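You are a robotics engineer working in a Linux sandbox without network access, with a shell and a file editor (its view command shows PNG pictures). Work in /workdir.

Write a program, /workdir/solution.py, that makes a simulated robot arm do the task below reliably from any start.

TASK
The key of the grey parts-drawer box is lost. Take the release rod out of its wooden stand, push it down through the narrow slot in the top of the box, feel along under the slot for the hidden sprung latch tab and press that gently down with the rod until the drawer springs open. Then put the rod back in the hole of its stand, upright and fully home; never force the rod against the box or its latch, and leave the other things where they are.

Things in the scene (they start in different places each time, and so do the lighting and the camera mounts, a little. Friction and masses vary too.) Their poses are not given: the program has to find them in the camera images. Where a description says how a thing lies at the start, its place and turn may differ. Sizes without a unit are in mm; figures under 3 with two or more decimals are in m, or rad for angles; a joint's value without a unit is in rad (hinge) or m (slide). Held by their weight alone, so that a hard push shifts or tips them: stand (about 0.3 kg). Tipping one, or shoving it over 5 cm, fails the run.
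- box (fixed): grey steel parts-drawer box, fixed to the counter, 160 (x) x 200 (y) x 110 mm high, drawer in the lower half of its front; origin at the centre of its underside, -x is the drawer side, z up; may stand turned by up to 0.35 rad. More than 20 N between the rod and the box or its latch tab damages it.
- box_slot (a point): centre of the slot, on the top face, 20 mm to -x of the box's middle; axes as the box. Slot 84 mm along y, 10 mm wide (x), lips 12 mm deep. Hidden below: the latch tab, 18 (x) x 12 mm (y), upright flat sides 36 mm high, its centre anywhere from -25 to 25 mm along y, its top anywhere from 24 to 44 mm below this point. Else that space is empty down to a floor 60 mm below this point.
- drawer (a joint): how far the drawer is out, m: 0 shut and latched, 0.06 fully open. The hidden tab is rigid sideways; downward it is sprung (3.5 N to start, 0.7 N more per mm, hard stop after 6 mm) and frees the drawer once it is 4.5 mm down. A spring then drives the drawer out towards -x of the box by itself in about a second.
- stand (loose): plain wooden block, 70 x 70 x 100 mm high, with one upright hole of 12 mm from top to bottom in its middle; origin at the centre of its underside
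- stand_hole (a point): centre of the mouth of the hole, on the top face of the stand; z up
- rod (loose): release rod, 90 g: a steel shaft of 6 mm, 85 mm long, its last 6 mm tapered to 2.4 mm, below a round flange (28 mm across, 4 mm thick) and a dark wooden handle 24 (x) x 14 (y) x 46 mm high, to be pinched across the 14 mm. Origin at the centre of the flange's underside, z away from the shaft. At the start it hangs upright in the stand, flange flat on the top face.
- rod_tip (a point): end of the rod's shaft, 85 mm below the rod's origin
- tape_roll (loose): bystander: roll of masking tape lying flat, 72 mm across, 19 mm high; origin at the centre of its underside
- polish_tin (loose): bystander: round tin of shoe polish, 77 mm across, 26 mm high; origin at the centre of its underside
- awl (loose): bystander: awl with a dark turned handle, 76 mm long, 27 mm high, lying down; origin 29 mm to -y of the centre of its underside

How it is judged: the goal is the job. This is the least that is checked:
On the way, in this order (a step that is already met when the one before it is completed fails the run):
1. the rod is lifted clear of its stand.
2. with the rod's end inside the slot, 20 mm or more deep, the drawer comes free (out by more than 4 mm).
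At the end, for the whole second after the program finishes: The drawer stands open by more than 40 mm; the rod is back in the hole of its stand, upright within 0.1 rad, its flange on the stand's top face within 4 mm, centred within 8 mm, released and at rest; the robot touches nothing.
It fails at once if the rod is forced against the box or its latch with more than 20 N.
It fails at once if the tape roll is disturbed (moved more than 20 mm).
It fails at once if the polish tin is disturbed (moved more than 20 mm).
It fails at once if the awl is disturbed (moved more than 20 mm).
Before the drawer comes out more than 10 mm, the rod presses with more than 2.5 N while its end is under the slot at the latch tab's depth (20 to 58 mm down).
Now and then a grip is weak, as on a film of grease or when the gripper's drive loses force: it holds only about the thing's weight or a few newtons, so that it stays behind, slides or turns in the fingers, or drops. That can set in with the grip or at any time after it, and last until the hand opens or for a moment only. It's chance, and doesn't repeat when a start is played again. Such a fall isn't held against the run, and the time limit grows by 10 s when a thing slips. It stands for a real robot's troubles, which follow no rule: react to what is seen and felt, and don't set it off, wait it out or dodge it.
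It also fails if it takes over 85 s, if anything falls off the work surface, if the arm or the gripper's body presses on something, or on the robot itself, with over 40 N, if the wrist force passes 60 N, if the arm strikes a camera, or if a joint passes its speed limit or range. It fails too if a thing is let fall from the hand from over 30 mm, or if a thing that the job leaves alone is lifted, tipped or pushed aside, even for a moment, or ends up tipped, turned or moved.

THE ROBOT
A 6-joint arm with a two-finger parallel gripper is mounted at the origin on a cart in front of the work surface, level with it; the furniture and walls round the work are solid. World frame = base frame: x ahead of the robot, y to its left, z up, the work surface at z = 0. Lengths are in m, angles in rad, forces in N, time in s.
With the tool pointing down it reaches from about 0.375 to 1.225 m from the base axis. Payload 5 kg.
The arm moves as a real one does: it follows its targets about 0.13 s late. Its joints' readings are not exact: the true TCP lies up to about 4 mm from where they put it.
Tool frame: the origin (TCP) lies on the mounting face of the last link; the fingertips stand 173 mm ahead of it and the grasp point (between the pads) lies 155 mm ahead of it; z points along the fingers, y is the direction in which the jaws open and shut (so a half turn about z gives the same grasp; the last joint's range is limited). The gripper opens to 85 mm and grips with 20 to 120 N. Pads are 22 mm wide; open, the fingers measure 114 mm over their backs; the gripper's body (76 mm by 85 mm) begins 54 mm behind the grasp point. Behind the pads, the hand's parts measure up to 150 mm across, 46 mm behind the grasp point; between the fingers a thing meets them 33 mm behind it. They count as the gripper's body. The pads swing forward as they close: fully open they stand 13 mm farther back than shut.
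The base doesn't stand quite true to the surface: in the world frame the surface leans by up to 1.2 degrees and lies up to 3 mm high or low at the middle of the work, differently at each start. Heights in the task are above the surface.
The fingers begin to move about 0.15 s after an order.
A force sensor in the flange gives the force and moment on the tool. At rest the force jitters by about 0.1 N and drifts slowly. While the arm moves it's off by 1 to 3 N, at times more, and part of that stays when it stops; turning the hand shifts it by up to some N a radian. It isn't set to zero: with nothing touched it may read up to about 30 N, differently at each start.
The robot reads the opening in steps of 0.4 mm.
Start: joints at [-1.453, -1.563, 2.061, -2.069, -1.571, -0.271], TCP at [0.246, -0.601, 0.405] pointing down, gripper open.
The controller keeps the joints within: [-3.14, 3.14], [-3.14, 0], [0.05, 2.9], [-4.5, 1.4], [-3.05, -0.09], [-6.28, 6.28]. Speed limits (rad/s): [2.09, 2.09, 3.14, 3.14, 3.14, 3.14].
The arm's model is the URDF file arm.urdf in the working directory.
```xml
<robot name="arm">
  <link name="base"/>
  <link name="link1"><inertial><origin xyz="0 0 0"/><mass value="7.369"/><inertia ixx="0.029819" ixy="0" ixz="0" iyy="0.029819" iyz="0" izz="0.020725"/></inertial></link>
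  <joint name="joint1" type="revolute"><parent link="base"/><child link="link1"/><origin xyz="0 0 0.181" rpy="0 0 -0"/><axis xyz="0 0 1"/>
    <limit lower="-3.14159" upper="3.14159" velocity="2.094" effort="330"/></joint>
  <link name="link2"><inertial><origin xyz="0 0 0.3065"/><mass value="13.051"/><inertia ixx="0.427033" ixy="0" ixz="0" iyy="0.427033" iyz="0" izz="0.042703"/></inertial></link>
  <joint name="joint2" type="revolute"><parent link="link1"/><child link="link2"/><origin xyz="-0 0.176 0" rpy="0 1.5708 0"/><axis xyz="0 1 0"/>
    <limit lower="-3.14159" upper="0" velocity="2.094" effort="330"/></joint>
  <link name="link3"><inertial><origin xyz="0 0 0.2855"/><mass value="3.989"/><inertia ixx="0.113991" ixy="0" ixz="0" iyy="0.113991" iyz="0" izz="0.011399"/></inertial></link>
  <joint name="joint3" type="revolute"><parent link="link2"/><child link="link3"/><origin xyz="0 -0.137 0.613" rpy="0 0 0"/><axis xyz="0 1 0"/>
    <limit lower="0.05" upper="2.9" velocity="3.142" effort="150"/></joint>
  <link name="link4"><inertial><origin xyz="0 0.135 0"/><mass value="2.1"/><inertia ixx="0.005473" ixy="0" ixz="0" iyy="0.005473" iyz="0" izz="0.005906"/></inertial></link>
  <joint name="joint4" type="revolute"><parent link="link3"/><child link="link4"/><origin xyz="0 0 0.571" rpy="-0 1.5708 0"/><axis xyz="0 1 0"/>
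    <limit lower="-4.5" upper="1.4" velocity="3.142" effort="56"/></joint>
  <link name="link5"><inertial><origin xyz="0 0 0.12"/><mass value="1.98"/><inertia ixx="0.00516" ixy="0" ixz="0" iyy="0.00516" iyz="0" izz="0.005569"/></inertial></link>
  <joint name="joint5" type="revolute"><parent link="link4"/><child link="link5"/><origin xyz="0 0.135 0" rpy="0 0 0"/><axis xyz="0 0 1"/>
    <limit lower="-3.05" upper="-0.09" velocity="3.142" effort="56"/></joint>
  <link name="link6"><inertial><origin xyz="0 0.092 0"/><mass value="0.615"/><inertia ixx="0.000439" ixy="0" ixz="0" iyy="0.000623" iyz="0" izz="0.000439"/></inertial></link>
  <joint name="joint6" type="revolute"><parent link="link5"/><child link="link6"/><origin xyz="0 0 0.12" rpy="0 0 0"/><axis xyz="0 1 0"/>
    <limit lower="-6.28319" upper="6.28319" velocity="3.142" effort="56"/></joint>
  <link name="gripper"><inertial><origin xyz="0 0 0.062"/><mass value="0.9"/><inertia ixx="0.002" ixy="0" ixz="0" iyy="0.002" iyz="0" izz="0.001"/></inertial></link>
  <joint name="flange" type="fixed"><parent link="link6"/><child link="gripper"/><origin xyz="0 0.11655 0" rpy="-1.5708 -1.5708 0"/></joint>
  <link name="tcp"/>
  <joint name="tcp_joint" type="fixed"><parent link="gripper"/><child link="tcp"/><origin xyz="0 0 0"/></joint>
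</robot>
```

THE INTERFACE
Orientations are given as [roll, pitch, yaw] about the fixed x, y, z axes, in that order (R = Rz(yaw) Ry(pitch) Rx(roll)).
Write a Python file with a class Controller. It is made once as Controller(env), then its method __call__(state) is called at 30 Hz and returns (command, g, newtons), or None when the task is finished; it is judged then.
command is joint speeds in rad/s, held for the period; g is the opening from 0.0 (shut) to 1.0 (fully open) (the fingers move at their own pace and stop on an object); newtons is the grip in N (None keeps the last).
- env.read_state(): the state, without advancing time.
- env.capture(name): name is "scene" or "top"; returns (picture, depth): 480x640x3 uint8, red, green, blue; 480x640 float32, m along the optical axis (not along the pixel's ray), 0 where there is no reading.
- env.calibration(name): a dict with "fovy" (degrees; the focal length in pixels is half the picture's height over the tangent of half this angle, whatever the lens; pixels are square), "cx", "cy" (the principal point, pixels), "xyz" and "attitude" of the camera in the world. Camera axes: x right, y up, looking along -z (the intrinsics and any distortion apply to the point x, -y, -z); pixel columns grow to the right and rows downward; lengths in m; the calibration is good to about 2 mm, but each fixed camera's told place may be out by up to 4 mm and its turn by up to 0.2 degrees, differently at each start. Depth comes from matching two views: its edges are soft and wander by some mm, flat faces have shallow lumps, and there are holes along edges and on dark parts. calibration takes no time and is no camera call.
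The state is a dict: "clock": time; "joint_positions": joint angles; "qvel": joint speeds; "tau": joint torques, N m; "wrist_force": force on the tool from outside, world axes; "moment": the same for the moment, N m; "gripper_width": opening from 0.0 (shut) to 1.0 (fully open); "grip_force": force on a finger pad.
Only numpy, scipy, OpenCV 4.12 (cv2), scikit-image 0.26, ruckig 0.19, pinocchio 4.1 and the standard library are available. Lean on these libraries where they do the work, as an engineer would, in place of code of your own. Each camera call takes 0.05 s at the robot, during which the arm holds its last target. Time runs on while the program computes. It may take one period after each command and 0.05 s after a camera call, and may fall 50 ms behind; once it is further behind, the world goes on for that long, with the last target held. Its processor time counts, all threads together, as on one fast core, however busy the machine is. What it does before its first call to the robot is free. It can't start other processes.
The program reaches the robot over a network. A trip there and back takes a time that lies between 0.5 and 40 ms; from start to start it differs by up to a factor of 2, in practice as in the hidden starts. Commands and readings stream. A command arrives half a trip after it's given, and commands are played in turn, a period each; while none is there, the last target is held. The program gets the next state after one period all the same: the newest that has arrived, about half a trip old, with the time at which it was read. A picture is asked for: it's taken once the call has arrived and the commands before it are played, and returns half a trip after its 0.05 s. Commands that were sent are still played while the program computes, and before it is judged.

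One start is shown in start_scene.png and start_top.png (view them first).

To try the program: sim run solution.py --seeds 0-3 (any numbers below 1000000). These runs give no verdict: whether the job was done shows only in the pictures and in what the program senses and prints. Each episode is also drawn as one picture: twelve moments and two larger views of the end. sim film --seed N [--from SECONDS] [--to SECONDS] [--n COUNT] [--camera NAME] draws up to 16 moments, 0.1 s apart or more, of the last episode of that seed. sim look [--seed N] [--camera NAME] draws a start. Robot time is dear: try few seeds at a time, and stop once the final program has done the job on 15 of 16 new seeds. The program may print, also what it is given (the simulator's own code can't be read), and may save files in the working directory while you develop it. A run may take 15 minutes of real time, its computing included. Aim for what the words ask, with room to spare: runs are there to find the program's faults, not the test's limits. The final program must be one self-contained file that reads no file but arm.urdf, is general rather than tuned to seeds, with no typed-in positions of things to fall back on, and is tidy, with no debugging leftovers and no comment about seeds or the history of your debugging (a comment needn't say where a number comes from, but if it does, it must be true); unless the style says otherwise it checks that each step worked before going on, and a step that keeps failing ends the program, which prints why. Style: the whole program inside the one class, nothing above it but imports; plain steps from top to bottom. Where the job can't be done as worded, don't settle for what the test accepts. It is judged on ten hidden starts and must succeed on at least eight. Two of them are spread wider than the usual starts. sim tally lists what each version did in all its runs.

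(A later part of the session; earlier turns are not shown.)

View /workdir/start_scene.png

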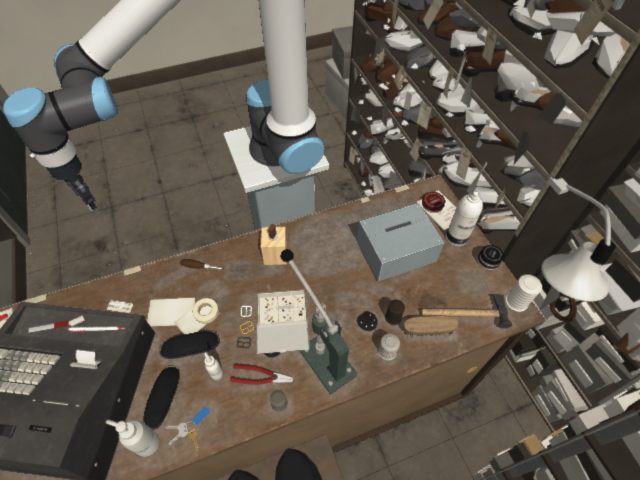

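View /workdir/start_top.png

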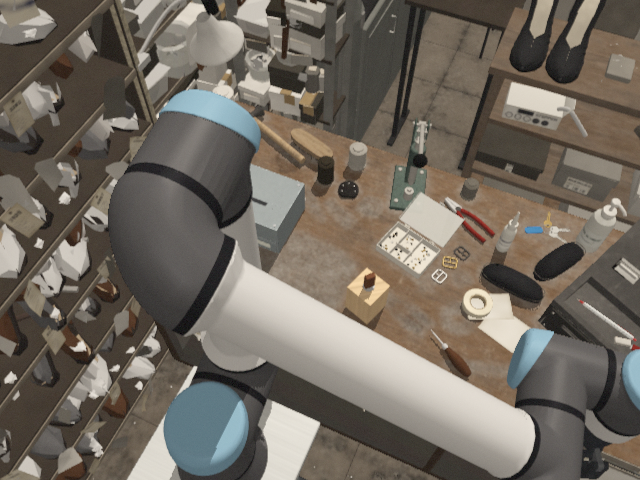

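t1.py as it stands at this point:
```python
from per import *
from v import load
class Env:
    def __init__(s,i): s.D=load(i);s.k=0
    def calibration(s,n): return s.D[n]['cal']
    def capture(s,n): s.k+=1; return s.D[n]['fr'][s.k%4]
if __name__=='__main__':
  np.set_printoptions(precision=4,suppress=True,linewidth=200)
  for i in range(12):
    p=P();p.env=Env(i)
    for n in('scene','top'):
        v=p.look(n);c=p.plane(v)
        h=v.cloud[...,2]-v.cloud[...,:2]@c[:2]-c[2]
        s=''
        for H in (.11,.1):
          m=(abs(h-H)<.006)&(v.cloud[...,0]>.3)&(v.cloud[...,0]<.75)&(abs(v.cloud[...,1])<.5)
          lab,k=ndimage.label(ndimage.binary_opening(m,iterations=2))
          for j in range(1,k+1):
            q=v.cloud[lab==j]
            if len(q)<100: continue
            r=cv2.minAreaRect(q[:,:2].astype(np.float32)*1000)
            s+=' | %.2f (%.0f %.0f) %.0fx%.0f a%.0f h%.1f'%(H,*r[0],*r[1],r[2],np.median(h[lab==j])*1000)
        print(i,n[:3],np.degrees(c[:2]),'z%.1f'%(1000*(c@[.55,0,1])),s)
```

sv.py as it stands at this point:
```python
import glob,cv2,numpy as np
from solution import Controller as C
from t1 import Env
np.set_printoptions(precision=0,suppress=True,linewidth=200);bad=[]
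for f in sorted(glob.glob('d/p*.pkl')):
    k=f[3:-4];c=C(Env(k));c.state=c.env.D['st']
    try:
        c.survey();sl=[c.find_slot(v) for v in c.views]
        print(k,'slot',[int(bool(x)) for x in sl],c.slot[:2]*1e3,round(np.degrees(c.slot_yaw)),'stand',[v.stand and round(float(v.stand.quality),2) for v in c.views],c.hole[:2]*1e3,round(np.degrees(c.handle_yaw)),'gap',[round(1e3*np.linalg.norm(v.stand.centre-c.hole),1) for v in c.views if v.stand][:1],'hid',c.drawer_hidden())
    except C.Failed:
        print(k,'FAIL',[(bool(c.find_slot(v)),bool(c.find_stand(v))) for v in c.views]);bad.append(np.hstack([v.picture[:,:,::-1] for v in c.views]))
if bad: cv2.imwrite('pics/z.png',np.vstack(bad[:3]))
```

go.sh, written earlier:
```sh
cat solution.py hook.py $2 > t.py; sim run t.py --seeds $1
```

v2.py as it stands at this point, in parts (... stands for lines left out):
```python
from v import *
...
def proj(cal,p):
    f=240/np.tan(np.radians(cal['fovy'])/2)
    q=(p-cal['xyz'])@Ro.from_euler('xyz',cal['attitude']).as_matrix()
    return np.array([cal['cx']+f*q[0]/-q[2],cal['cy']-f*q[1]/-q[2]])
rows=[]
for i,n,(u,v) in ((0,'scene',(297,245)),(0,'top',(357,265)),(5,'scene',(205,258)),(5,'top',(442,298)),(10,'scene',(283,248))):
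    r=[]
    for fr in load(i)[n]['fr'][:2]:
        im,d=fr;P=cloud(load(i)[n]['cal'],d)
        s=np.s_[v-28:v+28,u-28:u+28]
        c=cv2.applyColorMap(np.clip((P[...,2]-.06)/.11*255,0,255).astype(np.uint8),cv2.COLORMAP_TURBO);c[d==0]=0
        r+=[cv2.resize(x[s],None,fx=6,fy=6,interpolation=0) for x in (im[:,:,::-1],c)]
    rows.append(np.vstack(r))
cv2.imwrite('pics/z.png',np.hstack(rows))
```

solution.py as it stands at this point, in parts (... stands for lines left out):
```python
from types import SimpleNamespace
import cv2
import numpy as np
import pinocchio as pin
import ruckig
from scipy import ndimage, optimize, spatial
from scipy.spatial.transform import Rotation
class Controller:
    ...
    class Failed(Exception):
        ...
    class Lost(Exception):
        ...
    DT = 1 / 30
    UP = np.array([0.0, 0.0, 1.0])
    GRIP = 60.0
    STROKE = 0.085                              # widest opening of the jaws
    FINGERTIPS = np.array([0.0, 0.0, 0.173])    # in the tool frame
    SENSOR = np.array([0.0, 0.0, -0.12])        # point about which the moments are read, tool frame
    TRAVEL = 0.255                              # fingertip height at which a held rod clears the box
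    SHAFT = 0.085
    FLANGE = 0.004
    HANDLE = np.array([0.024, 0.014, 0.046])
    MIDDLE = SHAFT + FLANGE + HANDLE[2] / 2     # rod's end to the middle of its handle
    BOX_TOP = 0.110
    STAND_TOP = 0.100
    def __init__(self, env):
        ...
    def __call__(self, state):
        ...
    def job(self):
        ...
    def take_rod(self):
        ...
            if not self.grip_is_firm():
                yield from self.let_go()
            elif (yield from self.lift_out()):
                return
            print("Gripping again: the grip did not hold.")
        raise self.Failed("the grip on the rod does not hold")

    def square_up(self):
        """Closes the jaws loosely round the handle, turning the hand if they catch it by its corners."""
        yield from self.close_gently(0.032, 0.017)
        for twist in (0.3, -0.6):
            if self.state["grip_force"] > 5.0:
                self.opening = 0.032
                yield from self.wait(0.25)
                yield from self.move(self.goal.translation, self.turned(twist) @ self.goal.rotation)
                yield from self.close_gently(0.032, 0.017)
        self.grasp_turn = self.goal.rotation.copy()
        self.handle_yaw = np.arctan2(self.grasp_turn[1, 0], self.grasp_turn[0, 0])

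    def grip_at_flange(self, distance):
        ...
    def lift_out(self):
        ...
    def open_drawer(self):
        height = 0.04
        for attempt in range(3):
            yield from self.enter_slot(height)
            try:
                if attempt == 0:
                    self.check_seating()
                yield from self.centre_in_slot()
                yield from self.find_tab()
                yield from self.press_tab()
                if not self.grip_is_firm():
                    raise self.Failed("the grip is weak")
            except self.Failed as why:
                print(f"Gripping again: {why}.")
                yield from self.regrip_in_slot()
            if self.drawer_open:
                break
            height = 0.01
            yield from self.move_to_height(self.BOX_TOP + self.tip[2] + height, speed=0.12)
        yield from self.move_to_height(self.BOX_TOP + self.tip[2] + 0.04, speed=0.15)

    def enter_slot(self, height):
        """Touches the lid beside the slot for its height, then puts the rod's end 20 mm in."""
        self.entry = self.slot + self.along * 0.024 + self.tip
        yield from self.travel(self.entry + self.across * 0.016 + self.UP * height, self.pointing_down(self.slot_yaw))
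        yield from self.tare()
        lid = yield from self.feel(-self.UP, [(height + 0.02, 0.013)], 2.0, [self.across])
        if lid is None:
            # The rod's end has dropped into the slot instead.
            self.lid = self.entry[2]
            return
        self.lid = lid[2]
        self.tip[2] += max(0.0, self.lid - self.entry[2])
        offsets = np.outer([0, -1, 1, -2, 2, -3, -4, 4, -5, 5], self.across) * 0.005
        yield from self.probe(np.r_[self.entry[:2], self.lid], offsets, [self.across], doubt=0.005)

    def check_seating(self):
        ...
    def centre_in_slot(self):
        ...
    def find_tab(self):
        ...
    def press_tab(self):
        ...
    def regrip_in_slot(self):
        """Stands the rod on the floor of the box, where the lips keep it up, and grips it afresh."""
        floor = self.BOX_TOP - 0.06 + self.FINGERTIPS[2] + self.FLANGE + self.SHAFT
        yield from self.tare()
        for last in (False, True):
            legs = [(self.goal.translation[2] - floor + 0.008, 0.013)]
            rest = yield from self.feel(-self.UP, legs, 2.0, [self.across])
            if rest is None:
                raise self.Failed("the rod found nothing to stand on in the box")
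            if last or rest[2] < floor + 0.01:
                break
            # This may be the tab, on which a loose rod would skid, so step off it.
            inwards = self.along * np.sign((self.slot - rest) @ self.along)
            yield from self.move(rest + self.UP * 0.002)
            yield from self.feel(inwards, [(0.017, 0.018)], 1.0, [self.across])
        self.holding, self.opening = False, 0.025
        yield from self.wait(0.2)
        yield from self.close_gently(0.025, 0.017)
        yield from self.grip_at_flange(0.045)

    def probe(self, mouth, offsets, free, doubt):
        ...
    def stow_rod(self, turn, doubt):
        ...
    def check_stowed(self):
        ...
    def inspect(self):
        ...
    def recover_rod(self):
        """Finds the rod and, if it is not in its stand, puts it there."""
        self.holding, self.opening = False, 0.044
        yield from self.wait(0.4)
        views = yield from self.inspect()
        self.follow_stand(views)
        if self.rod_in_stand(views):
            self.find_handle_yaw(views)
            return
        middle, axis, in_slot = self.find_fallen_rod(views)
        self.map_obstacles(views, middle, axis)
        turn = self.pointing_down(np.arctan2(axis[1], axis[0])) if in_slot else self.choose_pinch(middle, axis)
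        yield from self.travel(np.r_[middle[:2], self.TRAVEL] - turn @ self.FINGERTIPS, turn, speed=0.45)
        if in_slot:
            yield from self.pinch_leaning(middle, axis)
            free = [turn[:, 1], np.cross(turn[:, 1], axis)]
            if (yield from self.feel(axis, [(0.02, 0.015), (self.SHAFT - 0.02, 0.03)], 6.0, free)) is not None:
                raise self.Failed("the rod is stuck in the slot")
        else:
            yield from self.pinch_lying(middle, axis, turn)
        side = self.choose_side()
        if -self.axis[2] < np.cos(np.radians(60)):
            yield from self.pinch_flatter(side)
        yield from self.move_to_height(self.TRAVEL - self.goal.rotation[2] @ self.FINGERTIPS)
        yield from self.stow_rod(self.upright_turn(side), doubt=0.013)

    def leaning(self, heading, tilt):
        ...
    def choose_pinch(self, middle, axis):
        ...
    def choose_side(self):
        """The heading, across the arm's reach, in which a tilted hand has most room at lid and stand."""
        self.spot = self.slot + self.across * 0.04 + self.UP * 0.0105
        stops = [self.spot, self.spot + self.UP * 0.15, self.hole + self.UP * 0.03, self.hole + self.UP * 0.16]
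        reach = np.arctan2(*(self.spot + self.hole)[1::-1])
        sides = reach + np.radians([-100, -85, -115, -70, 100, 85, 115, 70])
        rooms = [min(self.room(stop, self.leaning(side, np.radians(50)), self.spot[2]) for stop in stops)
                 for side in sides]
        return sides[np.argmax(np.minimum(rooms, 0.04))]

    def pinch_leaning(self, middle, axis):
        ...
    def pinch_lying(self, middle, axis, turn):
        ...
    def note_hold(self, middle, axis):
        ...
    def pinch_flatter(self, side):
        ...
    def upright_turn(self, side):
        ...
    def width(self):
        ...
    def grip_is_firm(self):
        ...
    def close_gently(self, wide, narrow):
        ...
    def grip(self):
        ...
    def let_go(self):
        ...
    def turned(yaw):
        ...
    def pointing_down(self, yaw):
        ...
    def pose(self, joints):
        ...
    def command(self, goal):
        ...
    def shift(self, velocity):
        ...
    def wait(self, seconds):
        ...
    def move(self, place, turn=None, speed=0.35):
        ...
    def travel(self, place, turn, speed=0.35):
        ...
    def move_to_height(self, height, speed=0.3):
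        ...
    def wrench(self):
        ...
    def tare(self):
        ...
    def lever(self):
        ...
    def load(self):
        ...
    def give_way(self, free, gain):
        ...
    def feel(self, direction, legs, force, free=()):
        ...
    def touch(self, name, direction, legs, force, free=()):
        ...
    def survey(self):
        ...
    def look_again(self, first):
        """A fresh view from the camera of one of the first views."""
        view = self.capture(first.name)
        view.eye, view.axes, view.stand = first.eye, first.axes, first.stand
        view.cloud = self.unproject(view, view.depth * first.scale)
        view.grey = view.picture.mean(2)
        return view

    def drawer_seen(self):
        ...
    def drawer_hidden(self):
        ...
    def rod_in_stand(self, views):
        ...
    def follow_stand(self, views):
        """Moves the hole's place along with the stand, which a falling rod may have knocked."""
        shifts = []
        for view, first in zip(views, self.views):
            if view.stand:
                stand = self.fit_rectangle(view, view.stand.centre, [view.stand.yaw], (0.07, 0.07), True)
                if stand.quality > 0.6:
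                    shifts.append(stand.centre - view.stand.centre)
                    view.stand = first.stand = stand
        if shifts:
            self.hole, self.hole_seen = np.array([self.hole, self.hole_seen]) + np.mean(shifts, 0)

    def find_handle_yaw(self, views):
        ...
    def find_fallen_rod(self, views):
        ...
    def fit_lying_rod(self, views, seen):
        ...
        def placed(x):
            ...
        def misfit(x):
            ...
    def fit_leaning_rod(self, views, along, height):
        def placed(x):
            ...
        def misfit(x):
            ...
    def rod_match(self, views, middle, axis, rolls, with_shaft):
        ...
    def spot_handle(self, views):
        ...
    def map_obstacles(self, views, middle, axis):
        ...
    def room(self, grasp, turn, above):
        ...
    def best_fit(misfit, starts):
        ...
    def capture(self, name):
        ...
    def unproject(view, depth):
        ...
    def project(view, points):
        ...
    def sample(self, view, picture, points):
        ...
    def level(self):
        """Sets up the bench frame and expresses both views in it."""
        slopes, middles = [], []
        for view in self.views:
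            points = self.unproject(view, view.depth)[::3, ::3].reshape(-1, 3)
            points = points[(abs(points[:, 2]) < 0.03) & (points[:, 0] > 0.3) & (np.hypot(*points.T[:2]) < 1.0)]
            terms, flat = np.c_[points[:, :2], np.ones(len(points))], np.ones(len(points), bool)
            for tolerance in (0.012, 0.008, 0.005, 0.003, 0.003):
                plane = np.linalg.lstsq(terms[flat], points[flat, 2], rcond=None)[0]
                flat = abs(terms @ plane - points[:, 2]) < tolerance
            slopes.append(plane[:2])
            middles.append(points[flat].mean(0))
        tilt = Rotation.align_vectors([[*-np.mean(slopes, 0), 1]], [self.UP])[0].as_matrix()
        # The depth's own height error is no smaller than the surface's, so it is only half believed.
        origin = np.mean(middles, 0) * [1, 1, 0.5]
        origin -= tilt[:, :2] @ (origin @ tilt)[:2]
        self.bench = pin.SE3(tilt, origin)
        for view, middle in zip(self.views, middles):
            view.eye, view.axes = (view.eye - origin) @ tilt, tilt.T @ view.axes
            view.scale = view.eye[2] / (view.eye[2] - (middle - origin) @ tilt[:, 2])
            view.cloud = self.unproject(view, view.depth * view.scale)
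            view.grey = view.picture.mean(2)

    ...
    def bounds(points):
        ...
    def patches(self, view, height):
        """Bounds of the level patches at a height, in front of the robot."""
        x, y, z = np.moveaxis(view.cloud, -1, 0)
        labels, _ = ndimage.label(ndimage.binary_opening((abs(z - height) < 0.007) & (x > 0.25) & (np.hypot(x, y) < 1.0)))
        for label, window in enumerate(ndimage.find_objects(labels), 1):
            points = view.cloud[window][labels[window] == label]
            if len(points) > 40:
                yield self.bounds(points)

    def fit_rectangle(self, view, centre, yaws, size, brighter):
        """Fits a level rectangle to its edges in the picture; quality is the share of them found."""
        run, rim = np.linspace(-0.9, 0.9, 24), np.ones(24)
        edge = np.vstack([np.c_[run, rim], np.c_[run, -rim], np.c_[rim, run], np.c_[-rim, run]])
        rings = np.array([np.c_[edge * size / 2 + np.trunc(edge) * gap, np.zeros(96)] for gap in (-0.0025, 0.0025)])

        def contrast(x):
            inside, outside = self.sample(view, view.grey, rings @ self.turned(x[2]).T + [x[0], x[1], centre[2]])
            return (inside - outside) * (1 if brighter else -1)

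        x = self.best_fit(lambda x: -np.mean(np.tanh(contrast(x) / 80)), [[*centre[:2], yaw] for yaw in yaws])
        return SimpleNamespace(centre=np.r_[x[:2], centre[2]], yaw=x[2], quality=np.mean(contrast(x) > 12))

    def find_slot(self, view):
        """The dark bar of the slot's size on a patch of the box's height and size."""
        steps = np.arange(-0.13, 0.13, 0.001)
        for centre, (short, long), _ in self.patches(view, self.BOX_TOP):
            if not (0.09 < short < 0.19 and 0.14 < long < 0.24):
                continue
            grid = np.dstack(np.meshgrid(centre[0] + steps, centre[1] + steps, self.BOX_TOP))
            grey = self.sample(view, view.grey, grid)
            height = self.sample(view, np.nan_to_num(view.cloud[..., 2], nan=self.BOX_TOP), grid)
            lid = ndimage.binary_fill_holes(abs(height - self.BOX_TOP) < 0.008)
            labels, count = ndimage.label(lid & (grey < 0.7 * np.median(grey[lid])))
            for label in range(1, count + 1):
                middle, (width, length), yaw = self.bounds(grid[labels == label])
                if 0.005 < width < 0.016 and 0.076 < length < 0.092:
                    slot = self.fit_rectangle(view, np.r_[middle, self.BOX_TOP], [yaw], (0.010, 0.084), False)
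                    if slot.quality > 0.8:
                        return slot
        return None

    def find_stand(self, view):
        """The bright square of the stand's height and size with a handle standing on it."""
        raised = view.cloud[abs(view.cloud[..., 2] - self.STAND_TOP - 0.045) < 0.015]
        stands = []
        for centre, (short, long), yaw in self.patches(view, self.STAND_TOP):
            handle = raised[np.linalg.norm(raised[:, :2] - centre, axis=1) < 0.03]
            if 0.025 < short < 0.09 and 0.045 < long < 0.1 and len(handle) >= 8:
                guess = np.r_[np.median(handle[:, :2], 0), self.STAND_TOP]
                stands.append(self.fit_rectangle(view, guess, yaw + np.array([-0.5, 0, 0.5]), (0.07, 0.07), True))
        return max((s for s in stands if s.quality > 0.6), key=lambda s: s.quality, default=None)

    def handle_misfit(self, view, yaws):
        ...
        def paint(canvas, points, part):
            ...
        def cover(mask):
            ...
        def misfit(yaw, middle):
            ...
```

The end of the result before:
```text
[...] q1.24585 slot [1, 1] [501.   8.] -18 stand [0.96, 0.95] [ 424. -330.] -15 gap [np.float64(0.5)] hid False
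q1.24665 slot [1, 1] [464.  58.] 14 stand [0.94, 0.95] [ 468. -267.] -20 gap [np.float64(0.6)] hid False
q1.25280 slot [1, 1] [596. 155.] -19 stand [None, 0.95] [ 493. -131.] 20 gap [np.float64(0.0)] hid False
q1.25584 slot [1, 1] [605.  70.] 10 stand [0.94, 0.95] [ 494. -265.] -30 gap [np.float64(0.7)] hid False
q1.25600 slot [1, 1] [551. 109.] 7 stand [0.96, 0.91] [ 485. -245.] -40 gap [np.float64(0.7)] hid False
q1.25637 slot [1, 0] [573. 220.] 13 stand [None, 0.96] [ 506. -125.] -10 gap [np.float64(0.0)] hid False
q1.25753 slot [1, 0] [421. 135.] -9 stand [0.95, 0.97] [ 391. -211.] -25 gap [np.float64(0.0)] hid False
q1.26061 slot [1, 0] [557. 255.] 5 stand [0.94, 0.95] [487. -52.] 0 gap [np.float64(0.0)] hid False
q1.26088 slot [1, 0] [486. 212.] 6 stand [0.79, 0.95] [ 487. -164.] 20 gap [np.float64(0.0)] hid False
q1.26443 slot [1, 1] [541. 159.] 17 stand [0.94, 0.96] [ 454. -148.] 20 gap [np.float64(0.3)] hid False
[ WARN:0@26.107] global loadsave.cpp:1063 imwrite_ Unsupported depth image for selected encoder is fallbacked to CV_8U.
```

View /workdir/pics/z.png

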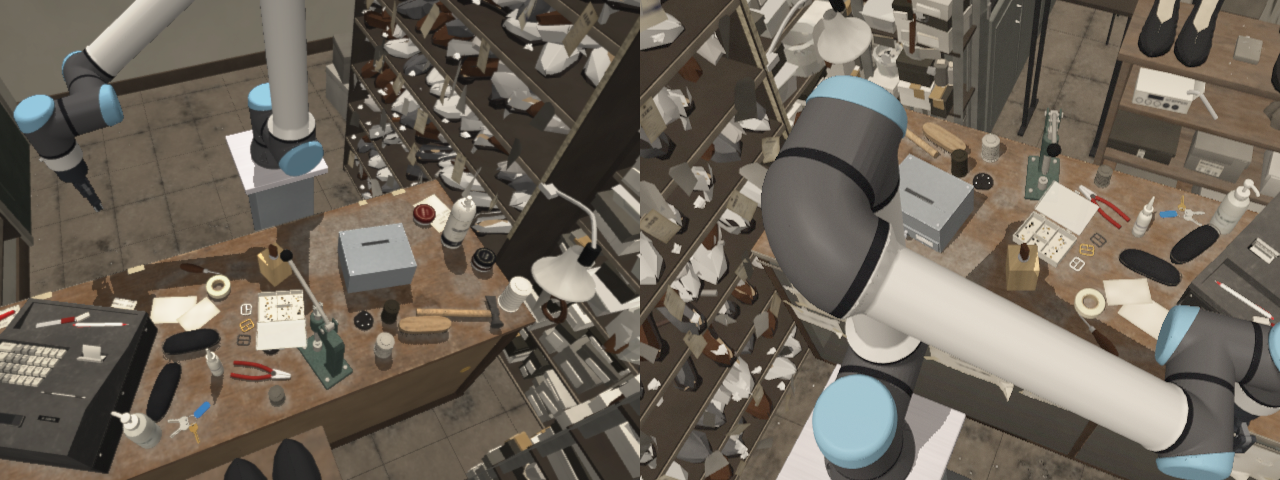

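```bash
cd /workdir; cp solution.py v2_.py; python - <<'E'
s=open('solution.py').read()
def rep(a,b,new):
    global s
    i=s.index(a);j=s.index(b,i);s=s[:i]+new+s[j:]
def sub(a,b):
    global s
    assert s.count(a)==1,(a,s.count(a));s=s.replace(a,b)
rep("    def fit_rectangle","    def find_slot",'''    def fit_rectangle(self, view, centre, yaws, size, contrast):
        """Fits a level rectangle to the contrast across its edges; quality is the share of them found."""
        run, rim = np.linspace(-0.9, 0.9, 24), np.ones(24)
        edge = np.vstack([np.c_[run, rim], np.c_[run, -rim], np.c_[rim, run], np.c_[-rim, run]])
        rings = np.array([np.c_[edge * size / 2 + np.trunc(edge) * gap, np.zeros(96)] for gap in (-0.002, 0.002)])

        def edges(x):
            points = rings @ self.turned(x[2]).T + [x[0], x[1], centre[2]]
            inside, outside = np.dstack([self.sample(view, view.picture[..., i], points) for i in range(3)])
            return contrast((inside - outside) / (inside + outside + 40))

        x = self.best_fit(lambda x: -np.mean(np.tanh(edges(x) / 0.15)), [[*centre[:2], yaw] for yaw in yaws])
        return SimpleNamespace(centre=np.r_[x[:2], centre[2]], yaw=x[2], quality=np.mean(edges(x) > 0.03))

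    @staticmethod
    def darker(step):
        return -step.mean(1)

    @staticmethod
    def different(step):
        """Any change of brightness or, counting more because shadows keep it, of hue."""
        brightness = step.mean(1, keepdims=True)
        return np.linalg.norm(np.c_[brightness, 2 * (step - brightness)], axis=1)

''')
sub("(0.010, 0.084), False)","(0.010, 0.084), self.darker)")
s=s.replace("(0.07, 0.07), True)","(0.07, 0.07), self.different)")
sub("The bright square of","The square of")
sub("""                stands.append(self.fit_rectangle(view, guess, yaw + np.array([-0.5, 0, 0.5]), (0.07, 0.07), self.different))""","""                yaws = yaw + np.arange(6) * np.pi / 12
                stands.append(self.fit_rectangle(view, guess, yaws, (0.07, 0.07), self.different))""")
sub("""        labels, _ = ndimage.label(ndimage.binary_opening((abs(z - height) < 0.007) & (x > 0.25) & (np.hypot(x, y) < 1.0)))
""","""        level = (abs(z - height) < 0.007) & (x > 0.25) & (np.hypot(x, y) < 1.0)
        labels, _ = ndimage.label(ndimage.binary_opening(level))
""")
sub("            view.grey = view.picture.mean(2)\n","");sub("        view.grey = view.picture.mean(2)\n","")
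sub("self.sample(view, view.grey, grid)","self.sample(view, view.picture.mean(2), grid)")
open('solution.py','w').write(s)
E
cat > sv2.py <<'E'
import glob,cv2,numpy as np,time
from solution import Controller as C
from v2_ import Controller as O
from t1 import Env
np.set_printoptions(precision=1,suppress=True,linewidth=200);T=[]
for f in sorted(glob.glob('d/p*.pkl')):
    k=f[3:-4];c=C(Env(k));o=O(Env(k));c.state=o.state=c.env.D['st']
    t=time.time();c.survey();t=time.time()-t
    try: o.survey();d=np.r_[(c.hole-o.hole)[:2],(c.slot-o.slot)[:2]]*1e3;dy=np.degrees([c.slot_yaw-o.slot_yaw,c.handle_yaw-o.handle_yaw])
    except O.Failed: d=dy=np.array([99.])
    q=[v.stand and round(float(v.stand.quality),2) for v in c.views];gap=max(1e3*np.linalg.norm(v.stand.centre-c.hole) for v in c.views if v.stand)
    odd=abs(d).max()>.8 or gap>1.3 or min(x for x in q if x)<.8 or abs(dy[0])>.3 or abs(dy[-1])>6
    if odd:
        print(k,d,dy,q,'gap %.1f t%.2f'%(gap,t));col=[]
        for v in c.views:
            u,w=np.round(C.project(v,c.hole)).astype(int)
            im=cv2.resize((255*(v.picture[w-28:w+28,u-28:u+28,::-1]/255)**.7).astype(np.uint8),None,fx=4,fy=4,interpolation=2)
            if v.stand:
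                sq=np.array([[1,1,0],[-1,1,0],[-1,-1,0],[1,-1,0]])
                for p in (v.stand.centre+sq*.035@C.turned(v.stand.yaw).T,v.stand.centre+[0,0,.05]+sq*[.012,.007,0]@C.turned(c.handle_yaw).T):
                    cv2.polylines(im,[((C.project(v,p)-[u-28,w-28]+.5)*4).astype(np.int32)],True,(0,255,0))
            cv2.putText(im,k,(0,12),0,.45,(255,0,0));col.append(im)
        T.append(np.vstack(col))
T+=[T[0]*0]*(-len(T)%8)
cv2.imwrite('pics/z.png',np.vstack([np.hstack(T[k:k+8]) for k in range(0,len(T),8)]))
E
OMP_NUM_THREADS=1 python sv2.py
```

View /workdir/pics/z.png

```text
2 [-0.3 -0.1 -0.3 -0. ] [0.3 0. ] [0.96, None] gap 0.0 t0.38
q1.20663 [ 0.1  0.2  0.1 -0.1] [0.4 0. ] [0.98, 1.0] gap 0.0 t0.49
q1.21747 [ 4.4 -0.6 -0.  -0. ] [-0.2 75. ] [0.71, 0.71] gap 5.5 t0.46
q1.23769 [99.] [99.] [0.71, 0.99] gap 0.5 t0.47
q1.23989 [-0.1 -0.1  0.3  0.3] [0.4 0. ] [0.97, 1.0] gap 0.0 t0.46
q1.25637 [-0.2  0.  -0.  -0. ] [0.3 0. ] [None, 1.0] gap 0.0 t0.33
```

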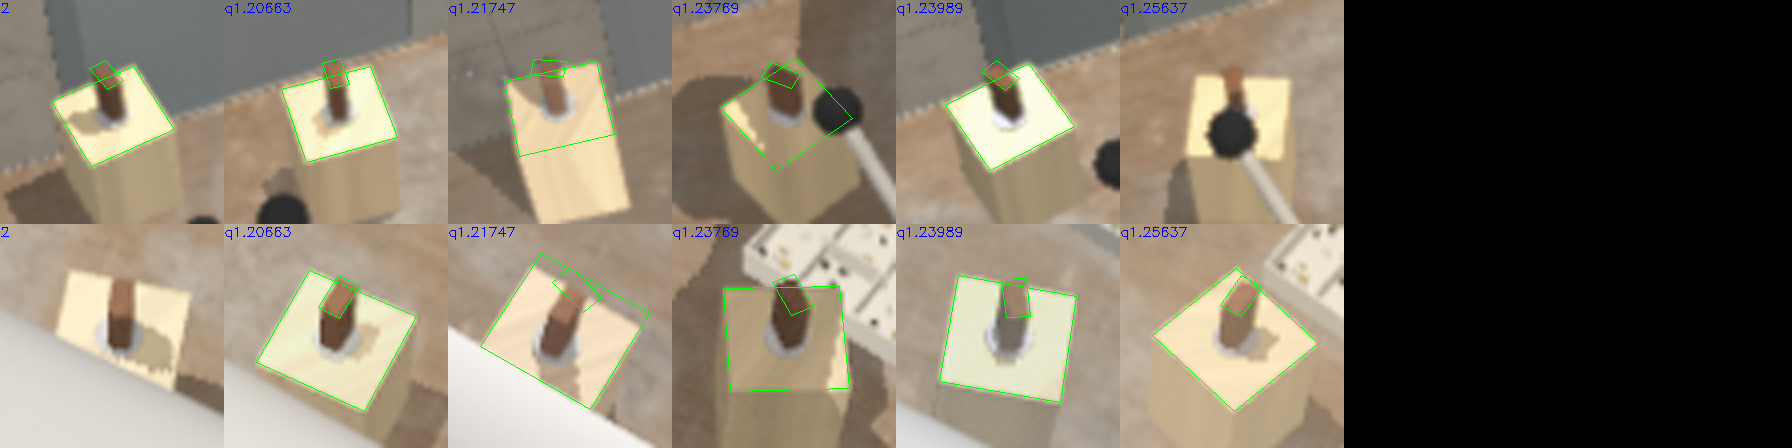

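```bash
cd /workdir; python - <<'E'
s=open('solution.py').read()
def sub(a,b):
    global s
    assert s.count(a)==1,(a,s.count(a));s=s.replace(a,b)
sub("""for gap in (-0.002, 0.002)])
""","""for gap in (-0.002, 0.002)])
        covered = cv2.dilate((view.cloud[..., 2] > centre[2] + 0.08).astype(np.float32), np.ones((9, 9)))
""")
sub("""            return contrast((inside - outside) / (inside + outside + 40))""","""            in_view = 1 - self.sample(view, covered, points).max(0)
            return in_view * contrast((inside - outside) / (inside + outside + 40))""")
sub("if s.quality > 0.6)","if s.quality > 0.55)")
open('solution.py','w').write(s)
E
OMP_NUM_THREADS=1 python sv2.py
```

View /workdir/pics/z.png

```text
0 [-0.  -0.1  0.2  0.2] [0.3 0. ] [0.77, 0.98] gap 0.0 t0.58
2 [-0.3 -0.1 -0.3 -0. ] [0.3 0. ] [0.96, None] gap 0.0 t0.41
4 [-0.5  0.   0.9  0.5] [-0.1  0. ] [0.83, 1.0] gap 0.0 t0.56
8 [ 0.1 -0.1  0.4 -0.5] [-0.7  0. ] [0.97, 1.0] gap 1.1 t0.53
q1.20663 [ 0.7  0.1  0.7 -0.2] [0.4 0. ] [0.98, 0.93] gap 0.0 t0.51
q1.21747 [-0.3 -0.  -0.  -0. ] [-0.2  0. ] [0.71, 0.66] gap 0.7 t0.56
q1.21844 [-0.6  0.1 -0.7  0.3] [-0.1  0. ] [0.97, 0.7] gap 0.0 t0.45
q1.22835 [-0.4  0.3 -0.1 -0.1] [0. 0.] [0.74, 0.94] gap 0.5 t0.51
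q1.23341 [ 0.2 -0.3  0.5 -0. ] [ 0.2 -5. ] [0.57, 1.0] gap 0.0 t0.61
q1.23769 [99.] [99.] [None, 0.99] gap 0.0 t0.46
q1.23989 [-0.1 -0.1  0.3  0.3] [0.4 0. ] [0.97, 1.0] gap 0.0 t0.53
q1.24540 [-0.5  0.1  0.1 -0. ] [-0.1  0. ] [0.62, 1.0] gap 1.1 t0.53
q1.25637 [-0.2  0.  -0.  -0. ] [0.3 0. ] [None, 1.0] gap 0.0 t0.38
q1.25753 [ 0.3 -0.1  0.4  0.1] [0.2 0. ] [0.97, 0.75] gap 0.0 t0.47
q1.26088 [ 0.1 -0.1  0.3 -0.1] [0. 0.] [0.72, 0.97] gap 0.0 t0.48
q1.26443 [-0.3 -0.1  0.8  0.2] [0.5 0. ] [0.95, 1.0] gap 0.0 t0.50
```

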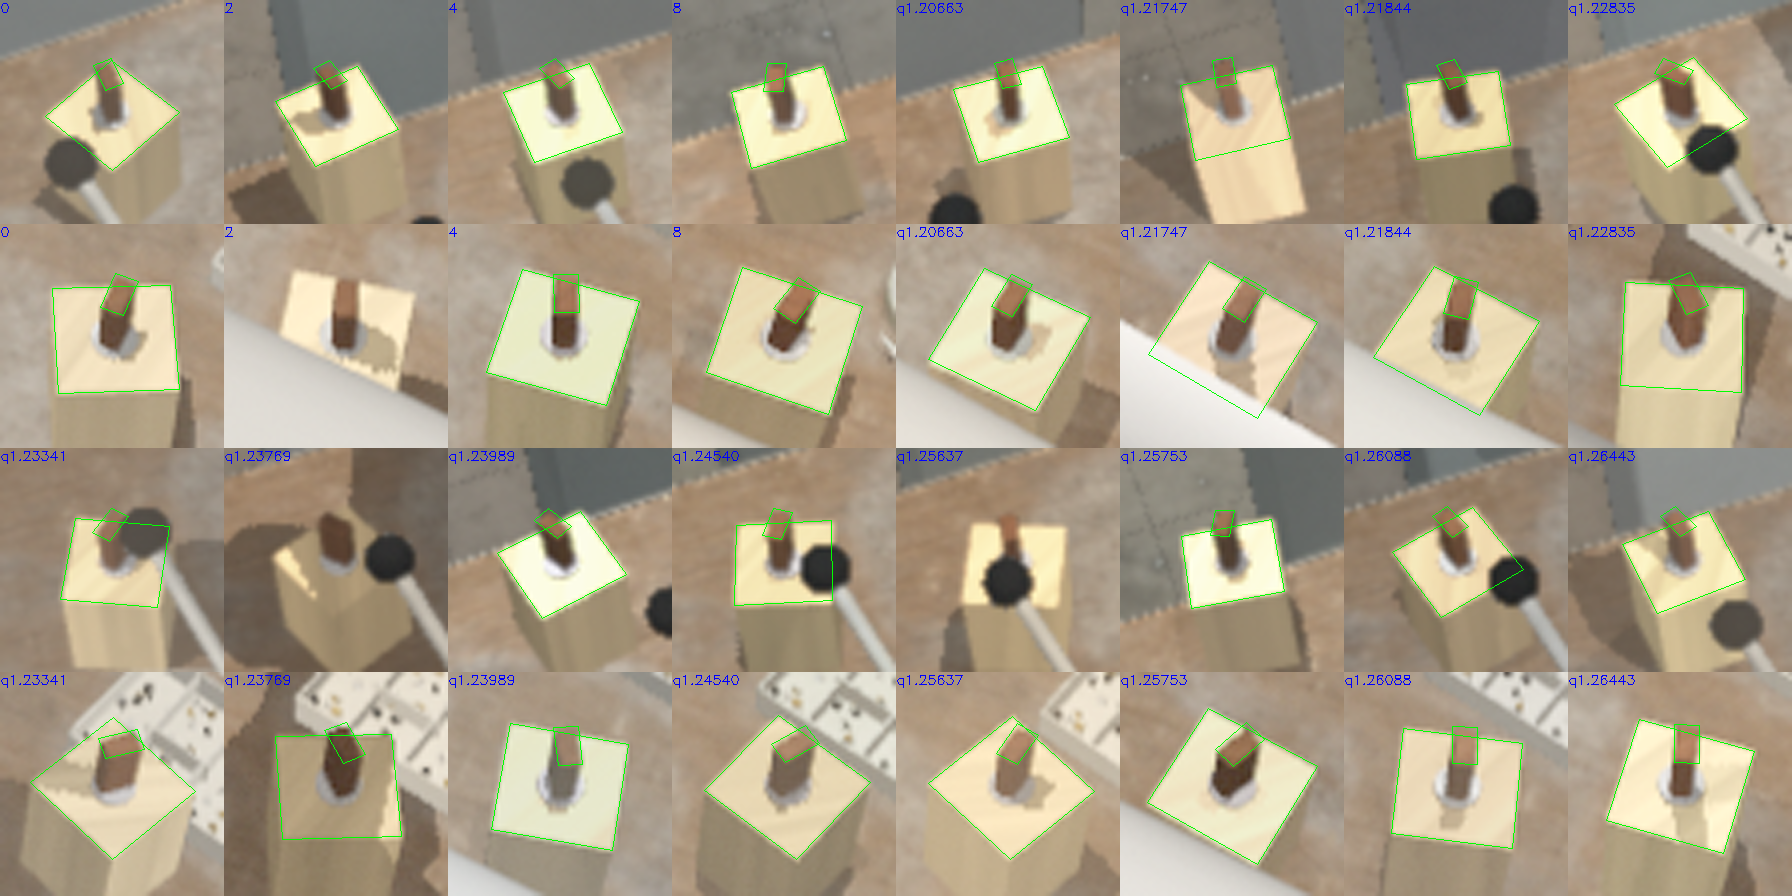

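```bash
cd /workdir; python - <<'E'
s=open('solution.py').read()
def sub(a,b):
    global s
    assert s.count(a)==1,(a,s.count(a));s=s.replace(a,b)
sub("return -step.mean(1)","return -step.mean(1) / 3")
sub("grey < 0.7 * np.median(grey[lid])","grey < 0.72 * ndimage.grey_closing(grey, 21)")
sub("if slot.quality > 0.8:","if slot.quality > 0.7:")
open('solution.py','w').write(s)
E
OMP_NUM_THREADS=1 python sv2.py | cut -c1-70 | head -20; python sv.py | awk '{print $3,$4}' | sort | uniq -c
python - <<'E'
# synthetic hard shadows across the lid
import numpy as np,glob
from solution import Controller as C
from t1 import Env
r=np.random.default_rng(0);ok=n=0;E=[]
for i in range(12):
    c=C(Env(i));c.state=c.env.D['st'];c.survey();v=c.views[0];p0=v.picture.copy();s0=c.find_slot(v);u=C.project(v,c.slot)
    for _ in range(5):
        a=r.uniform(0,6.28);Y,X=np.indices((480,640));m=np.clip((X-u[0])*np.cos(a)+(Y-u[1])*np.sin(a)+r.uniform(-12,12),0,1)[...,None]
        v.picture=(p0-m*.55*np.maximum(p0-45,0)).astype(np.float32);s=c.find_slot(v);n+=1
        if s: ok+=1;E.append([np.linalg.norm(s.centre-s0.centre)*1e3,abs(np.degrees(s.yaw-s0.yaw))])
print(ok,n,np.max(E,0))
E
cat > k.py <<'E'
class Controller:
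    def __init__(s,env): print('%.5f'%env.calibration('scene')['xyz'][0])
    def __call__(s,st): return None
E
sim run k.py --seeds 300-339 | grep -B3 -E "1.23341|1.23792|1.21474|1.24584" | grep -E "^seed|^    1"
```

```text
0 [-0.  -0.1  0.   0.6] [0.2 0. ] [0.77, 0.98] gap 0.4 t0.53
4 [-0.5  0.   0.8  0.4] [-0.1  0. ] [0.83, 1.0] gap 0.0 t0.49
q1.21747 [-0.3 -0.  -0.   0. ] [-0.2  0. ] [0.71, 0.66] gap 0.7 t0.55
q1.21844 [-0.6  0.1 -0.8  0.6] [-0.1  0. ] [0.97, 0.7] gap 0.0 t0.51
q1.22835 [-0.4  0.3 -0.2 -0.1] [-0.  0.] [0.74, 0.94] gap 0.6 t0.56
q1.23341 [ 0.2 -0.3  0.4 -0. ] [ 0.3 -5. ] [0.57, 1.0] gap 0.0 t0.59
q1.23769 [99.] [99.] [None, 0.99] gap 0.0 t0.41
q1.23989 [-0.1 -0.1  0.3  0.5] [0.5 0. ] [0.97, 1.0] gap 0.0 t0.47
q1.24540 [-0.5  0.1  0.  -0. ] [-0.1  0. ] [0.62, 1.0] gap 1.2 t0.54
q1.25753 [ 0.3 -0.1  0.5  0.1] [0.2 0. ] [0.97, 0.75] gap 0.0 t0.47
q1.26088 [ 0.1 -0.1  0.2  0. ] [0.1 0. ] [0.72, 0.97] gap 0.0 t0.49
q1.26443 [-0.3 -0.1 -0.3  0.7] [0.4 0. ] [0.95, 1.0] gap 1.2 t0.50
     19 [1, 0]
     34 [1, 1]
58 60 [0.95671691 0.77170744]
seed 300: ran (1.3 s)
    1.21474
seed 311: ran (1.3 s)
    1.23341
seed 329: ran (1.3 s)
    1.24584
seed 330: ran (1.3 s)
    1.23792
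```

```bash
cd /workdir; rm d/r*; sh go.sh 203,300,311,330 2>&1 | grep -v drawn
```

```text
seed 203: ran (43.32 s, 0.45 s of it while the program computed)
  peaks (forces smoothed over 0.04 s; joint_speed as a share of its limit): {'wrist_N': 8.9, 'joint_speed': 0.58}
  printed:
    Done: the drawer is open and the rod is in its stand.
    1.2377 [0.0 take_rod] z4.3 [7.4 enter_sl] z33.3 z- [14.4 centre_i] x3.2 x4.0 [16.3 find_tab] y13.7 z- y37.9 y- [24.4 press_ta] z10.1 z- seen=1 hid=0 [28.1 open_dra] [28.9 stow_rod] z- z- z71.7 [40.9 check_st] [41.7 x]
seed 300: ran (42.41 s, 0.36 s of it while the program computed)
  peaks (forces smoothed over 0.04 s; joint_speed as a share of its limit): {'wrist_N': 11.77, 'joint_speed': 0.64}
  printed:
    Done: the drawer is open and the rod is in its stand.
    1.2147 [0.0 take_rod] z8.5 [8.0 enter_sl] z37.1 z- [15.3 centre_i] x1.6 x4.0 [16.9 find_tab] y18.2 z- y15.5 y- [23.9 press_ta] z10.6 z- seen=1 hid=0 [27.6 open_dra] [28.5 stow_rod] z- z- z67.8 [40.0 check_st] [40.8 x]
seed 311: ran (46.03 s, 0.55 s of it while the program computed)
  peaks (forces smoothed over 0.04 s; joint_speed as a share of its limit): {'wrist_N': 10.97, 'joint_speed': 0.4}
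  printed:
    Done: the drawer is open and the rod is in its stand.
    1.2334 [0.0 take_rod] z8.3 [8.4 enter_sl] z37.4 z2.4 z- [16.9 centre_i] x2.4 x3.9 [18.7 find_tab] y13.1 z- y46.8 y- [27.4 press_ta] z11.0 z- seen=1 hid=0 [31.2 open_dra] [32.1 stow_rod] z- z- z67.6 [43.6 check_st] [44.4 x]
seed 330: ran (44.24 s, 0.49 s of it while the program computed)
  peaks (forces smoothed over 0.04 s; joint_speed as a share of its limit): {'wrist_N': 7.77, 'joint_speed': 0.38}
  printed:
    Done: the drawer is open and the rod is in its stand.
    1.2379 [0.0 take_rod] z9.6 [8.5 enter_sl] z39.3 z- [16.3 centre_i] x2.0 x4.0 [18.0 find_tab] y16.2 z- y10.9 y- [24.5 press_ta] z22.7 z- seen=1 hid=0 [29.5 open_dra] [30.3 stow_rod] z- z- z65.6 [41.8 check_st] [42.7 x]
4 run
```

```bash
cd /workdir; python - <<'E'
s=open('solution.py').read()
def sub(a,b,n=1):
    global s
    assert s.count(a)==n,(a,s.count(a));s=s.replace(a,b)
sub("self.BOX_TOP + self.tip[2] +","self.BOX_TOP + self.rise() + self.tip[2] +",2)
sub("self.slot + self.along * 0.024 + self.tip","self.slot + self.along * 0.024 + self.UP * self.rise() + self.tip")
sub("floor = self.BOX_TOP - 0.06","floor = self.BOX_TOP + self.rise() - 0.06")
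sub("self.across * 0.04 + self.UP * 0.0105","self.across * 0.04 + self.UP * (self.rise() + 0.0105)")
sub("""        self.map_obstacles(views, middle, axis)
""","""        self.map_obstacles(views, middle, axis)
        middle[2] += self.rise()
""")
sub("    def square_up(self):",'''    def rise(self):
        """How much higher the arm has felt things to be than the cameras put them."""
        return self.hole[2] - self.STAND_TOP

    def square_up(self):''')
open('solution.py','w').write(s)
E
awk 'length>120' solution.py; sim run solution.py --seeds 400-407 | grep -v drawn
```

```text
seed 400: ran (47.44 s, 0.57 s of it while the program computed)
  peaks (forces smoothed over 0.04 s; joint_speed as a share of its limit): {'wrist_N': 10.89, 'joint_speed': 0.41}
  printed:
    Done: the drawer is open and the rod is in its stand.
seed 401: ran (42.46 s, 0.54 s of it while the program computed)
  peaks (forces smoothed over 0.04 s; joint_speed as a share of its limit): {'wrist_N': 11.23, 'joint_speed': 0.42}
  printed:
    Done: the drawer is open and the rod is in its stand.
seed 402: ran (42.79 s, 0.56 s of it while the program computed)
  peaks (forces smoothed over 0.04 s; joint_speed as a share of its limit): {'wrist_N': 10.39, 'joint_speed': 0.69}
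  printed:
    Done: the drawer is open and the rod is in its stand.
seed 403: ran (44.59 s, 0.4 s of it while the program computed)
  peaks (forces smoothed over 0.04 s; joint_speed as a share of its limit): {'wrist_N': 10.46, 'joint_speed': 0.4}
  printed:
    Done: the drawer is open and the rod is in its stand.
seed 404: ran (49.37 s, 0.54 s of it while the program computed)
  peaks (forces smoothed over 0.04 s; joint_speed as a share of its limit): {'wrist_N': 11.18, 'joint_speed': 0.39}
  printed:
    The grip has slackened; the rod may have slid.
    Gripping again: the grip did not hold.
    The grip has slackened; the rod may have slid.
    Done: the drawer is open and the rod is in its stand.
seed 405: ran (43.38 s, 0.48 s of it while the program computed)
  peaks (forces smoothed over 0.04 s; joint_speed as a share of its limit): {'wrist_N': 10.62, 'joint_speed': 0.39}
  printed:
    Done: the drawer is open and the rod is in its stand.
seed 406: ran (47.47 s, 0.53 s of it while the program computed)
  peaks (forces smoothed over 0.04 s; joint_speed as a share of its limit): {'wrist_N': 12.24, 'joint_speed': 0.41}
  printed:
    The grip has slackened; the rod may have slid.
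    Gripping again: the grip did not hold.
    The grip has slackened; the rod may have slid.
    Done: the drawer is open and the rod is in its stand.
seed 407: ran (45.45 s, 0.53 s of it while the program computed)
  peaks (forces smoothed over 0.04 s; joint_speed as a share of its limit): {'wrist_N': 8.94, 'joint_speed': 0.43}
  printed:
    Done: the drawer is open and the rod is in its stand.
8 run
```

```bash
cd /workdir; sim run solution.py --seeds 408-415 | grep -v drawn; python - <<'E'
import cv2,glob,os,numpy as np
T=[]
for s in range(400,416):
    f=max(glob.glob('pics/film_*_%d.png'%s),key=os.path.getmtime);im=cv2.imread(f)[675:]
    a=cv2.resize(im[130:310,730:1050],None,fx=1.5,fy=1.5,interpolation=2);cv2.putText(a,str(s),(4,18),0,.6,(0,255,255),2);T.append(a)
cv2.imwrite('pics/z.png',np.vstack([np.hstack(T[k:k+4]) for k in range(0,16,4)]))
E
```

View /workdir/pics/z.png

```text
seed 408: ran (44.0 s, 0.48 s of it while the program computed)
  peaks (forces smoothed over 0.04 s; joint_speed as a share of its limit): {'wrist_N': 8.92, 'joint_speed': 0.39}
  printed:
    Done: the drawer is open and the rod is in its stand.
seed 409: ran (45.91 s, 0.52 s of it while the program computed)
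  peaks (forces smoothed over 0.04 s; joint_speed as a share of its limit): {'wrist_N': 8.12, 'joint_speed': 0.66}
  printed:
    The grip has slackened; the rod may have slid.
    Done: the drawer is open and the rod is in its stand.
seed 410: ran (43.54 s, 0.49 s of it while the program computed)
  peaks (forces smoothed over 0.04 s; joint_speed as a share of its limit): {'wrist_N': 7.96, 'joint_speed': 0.39}
  printed:
    Done: the drawer is open and the rod is in its stand.
seed 411: ran (42.08 s, 0.4 s of it while the program computed)
  peaks (forces smoothed over 0.04 s; joint_speed as a share of its limit): {'wrist_N': 9.53, 'joint_speed': 0.39}
  printed:
    Done: the drawer is open and the rod is in its stand.
seed 412: ran (43.19 s, 0.47 s of it while the program computed)
  peaks (forces smoothed over 0.04 s; joint_speed as a share of its limit): {'wrist_N': 7.76, 'joint_speed': 0.39}
  printed:
    Done: the drawer is open and the rod is in its stand.
seed 413: ran (41.15 s, 0.49 s of it while the program computed)
  peaks (forces smoothed over 0.04 s; joint_speed as a share of its limit): {'wrist_N': 8.19, 'joint_speed': 0.38}
  printed:
    Done: the drawer is open and the rod is in its stand.
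seed 414: ran (42.88 s, 0.48 s of it while the program computed)
  peaks (forces smoothed over 0.04 s; joint_speed as a share of its limit): {'wrist_N': 8.27, 'joint_speed': 0.35}
  printed:
    Done: the drawer is open and the rod is in its stand.
seed 415: ran (41.98 s, 0.59 s of it while the program computed)
  peaks (forces smoothed over 0.04 s; joint_speed as a share of its limit): {'wrist_N': 9.71, 'joint_speed': 0.36}
  printed:
    Done: the drawer is open and the rod is in its stand.
8 run
```

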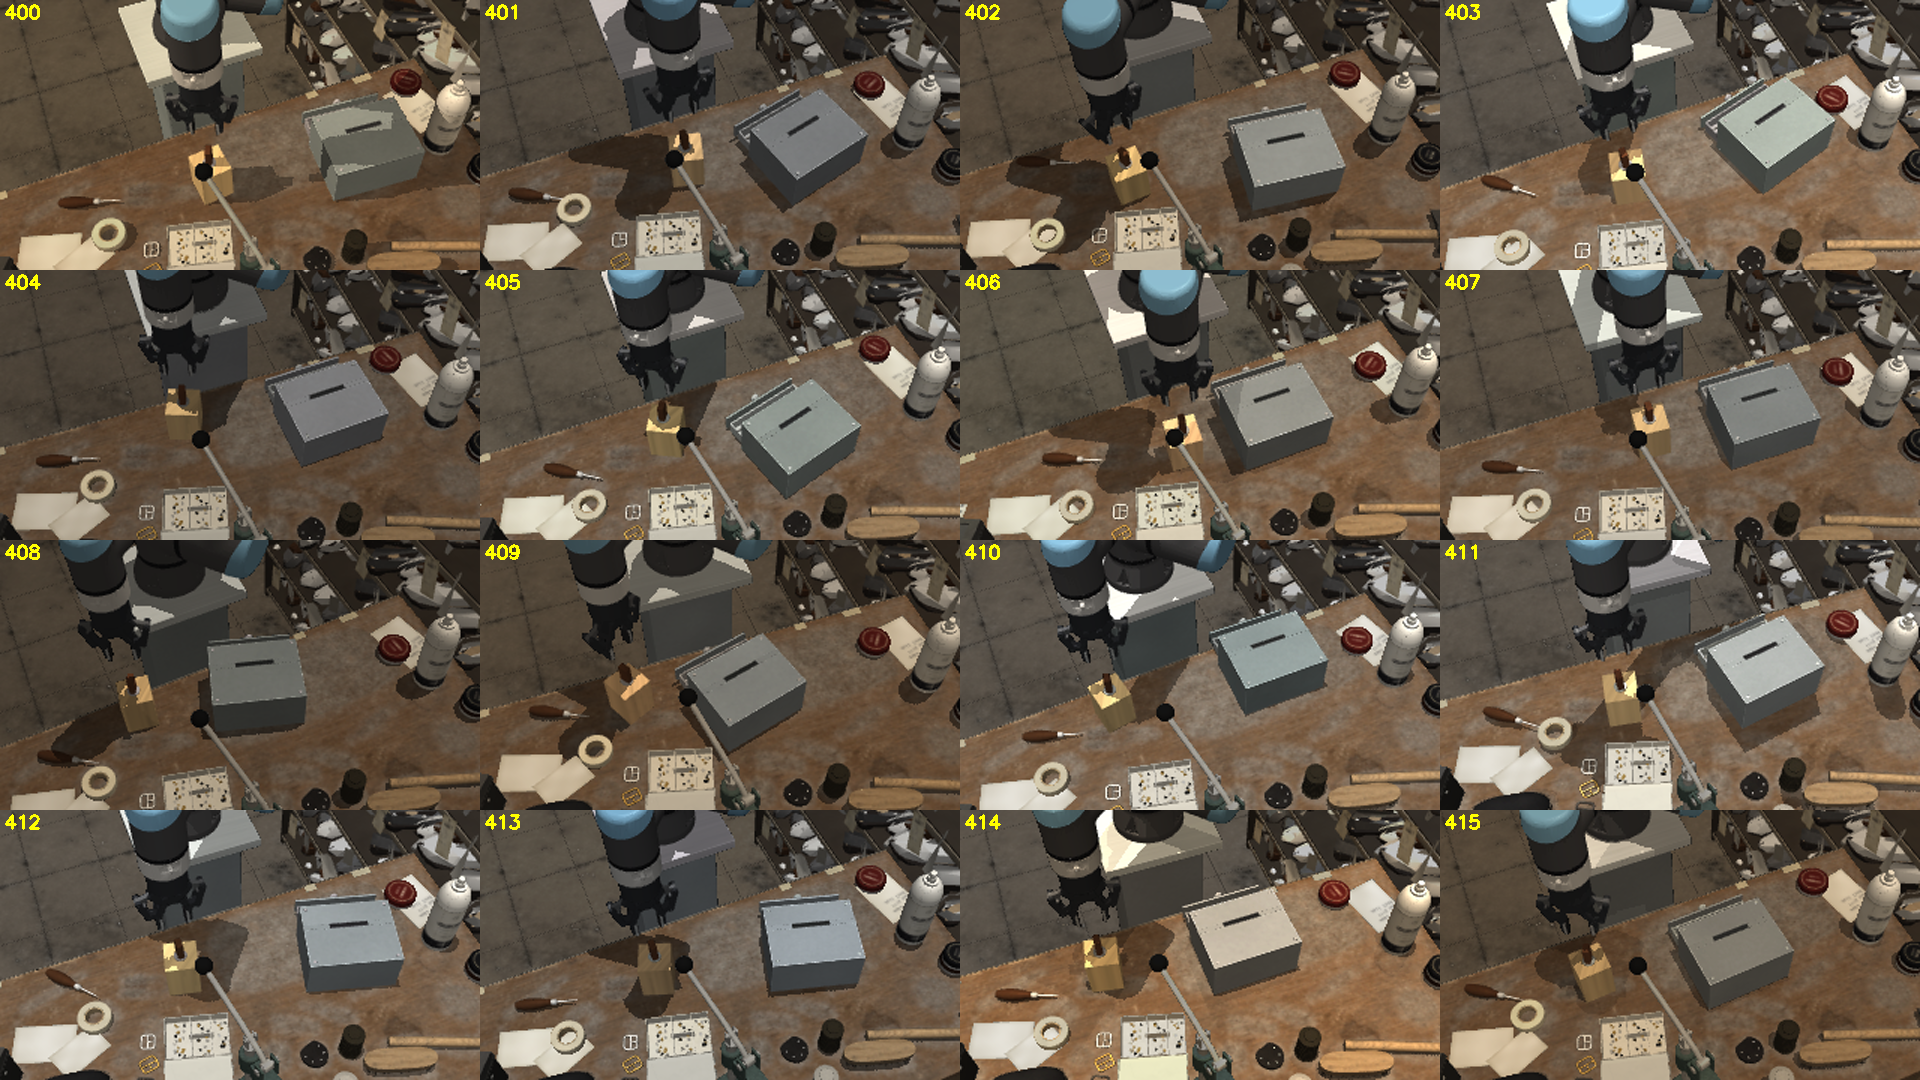

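```bash
cd /workdir; sim tally | tail -8; mkdir -p dev; for f in *.py *.sh; do [ $f = solution.py ] || mv $f dev/; done; rm -rf d __pycache__; ls; grep -nE "seed|pickle|open\(" solution.py; wc -l solution.py
```

```text
version 9, t.py: 3 runs, on seeds 1-3; peak wrist force 10 N, highest fall 59 mm, largest shift of a thing to be left alone 0 mm
version 10, t.py: 6 runs, on seeds 100-105; peak wrist force 12 N, highest fall 0 mm, largest shift of a thing to be left alone 0 mm
version 11, t.py: 2 runs, on seeds 101-102; peak wrist force 14 N, highest fall 125 mm, largest shift of a thing to be left alone 0 mm
version 12, solution.py: 8 runs, on seeds 200-207; peak wrist force 12 N, highest fall 0 mm, largest shift of a thing to be left alone 0 mm
version 13, probe.py: 41 runs, on seeds 203,300-339; peak wrist force 0 N, highest fall 0 mm, largest shift of a thing to be left alone 0 mm
version 14, k.py: 40 runs, on seeds 300-339; peak wrist force 0 N, highest fall 0 mm, largest shift of a thing to be left alone 0 mm
version 15, t.py: 4 runs, on seeds 203,300,311,330; peak wrist force 12 N, highest fall 0 mm, largest shift of a thing to be left alone 0 mm
version 16, solution.py as it stands: 16 runs, on seeds 400-415; peak wrist force 12 N, highest fall 0 mm, largest shift of a thing to be left alone 0 mm
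arm.urdf
dev
pics
solution.py
start_scene.png
start_top.png
903 solution.py
```

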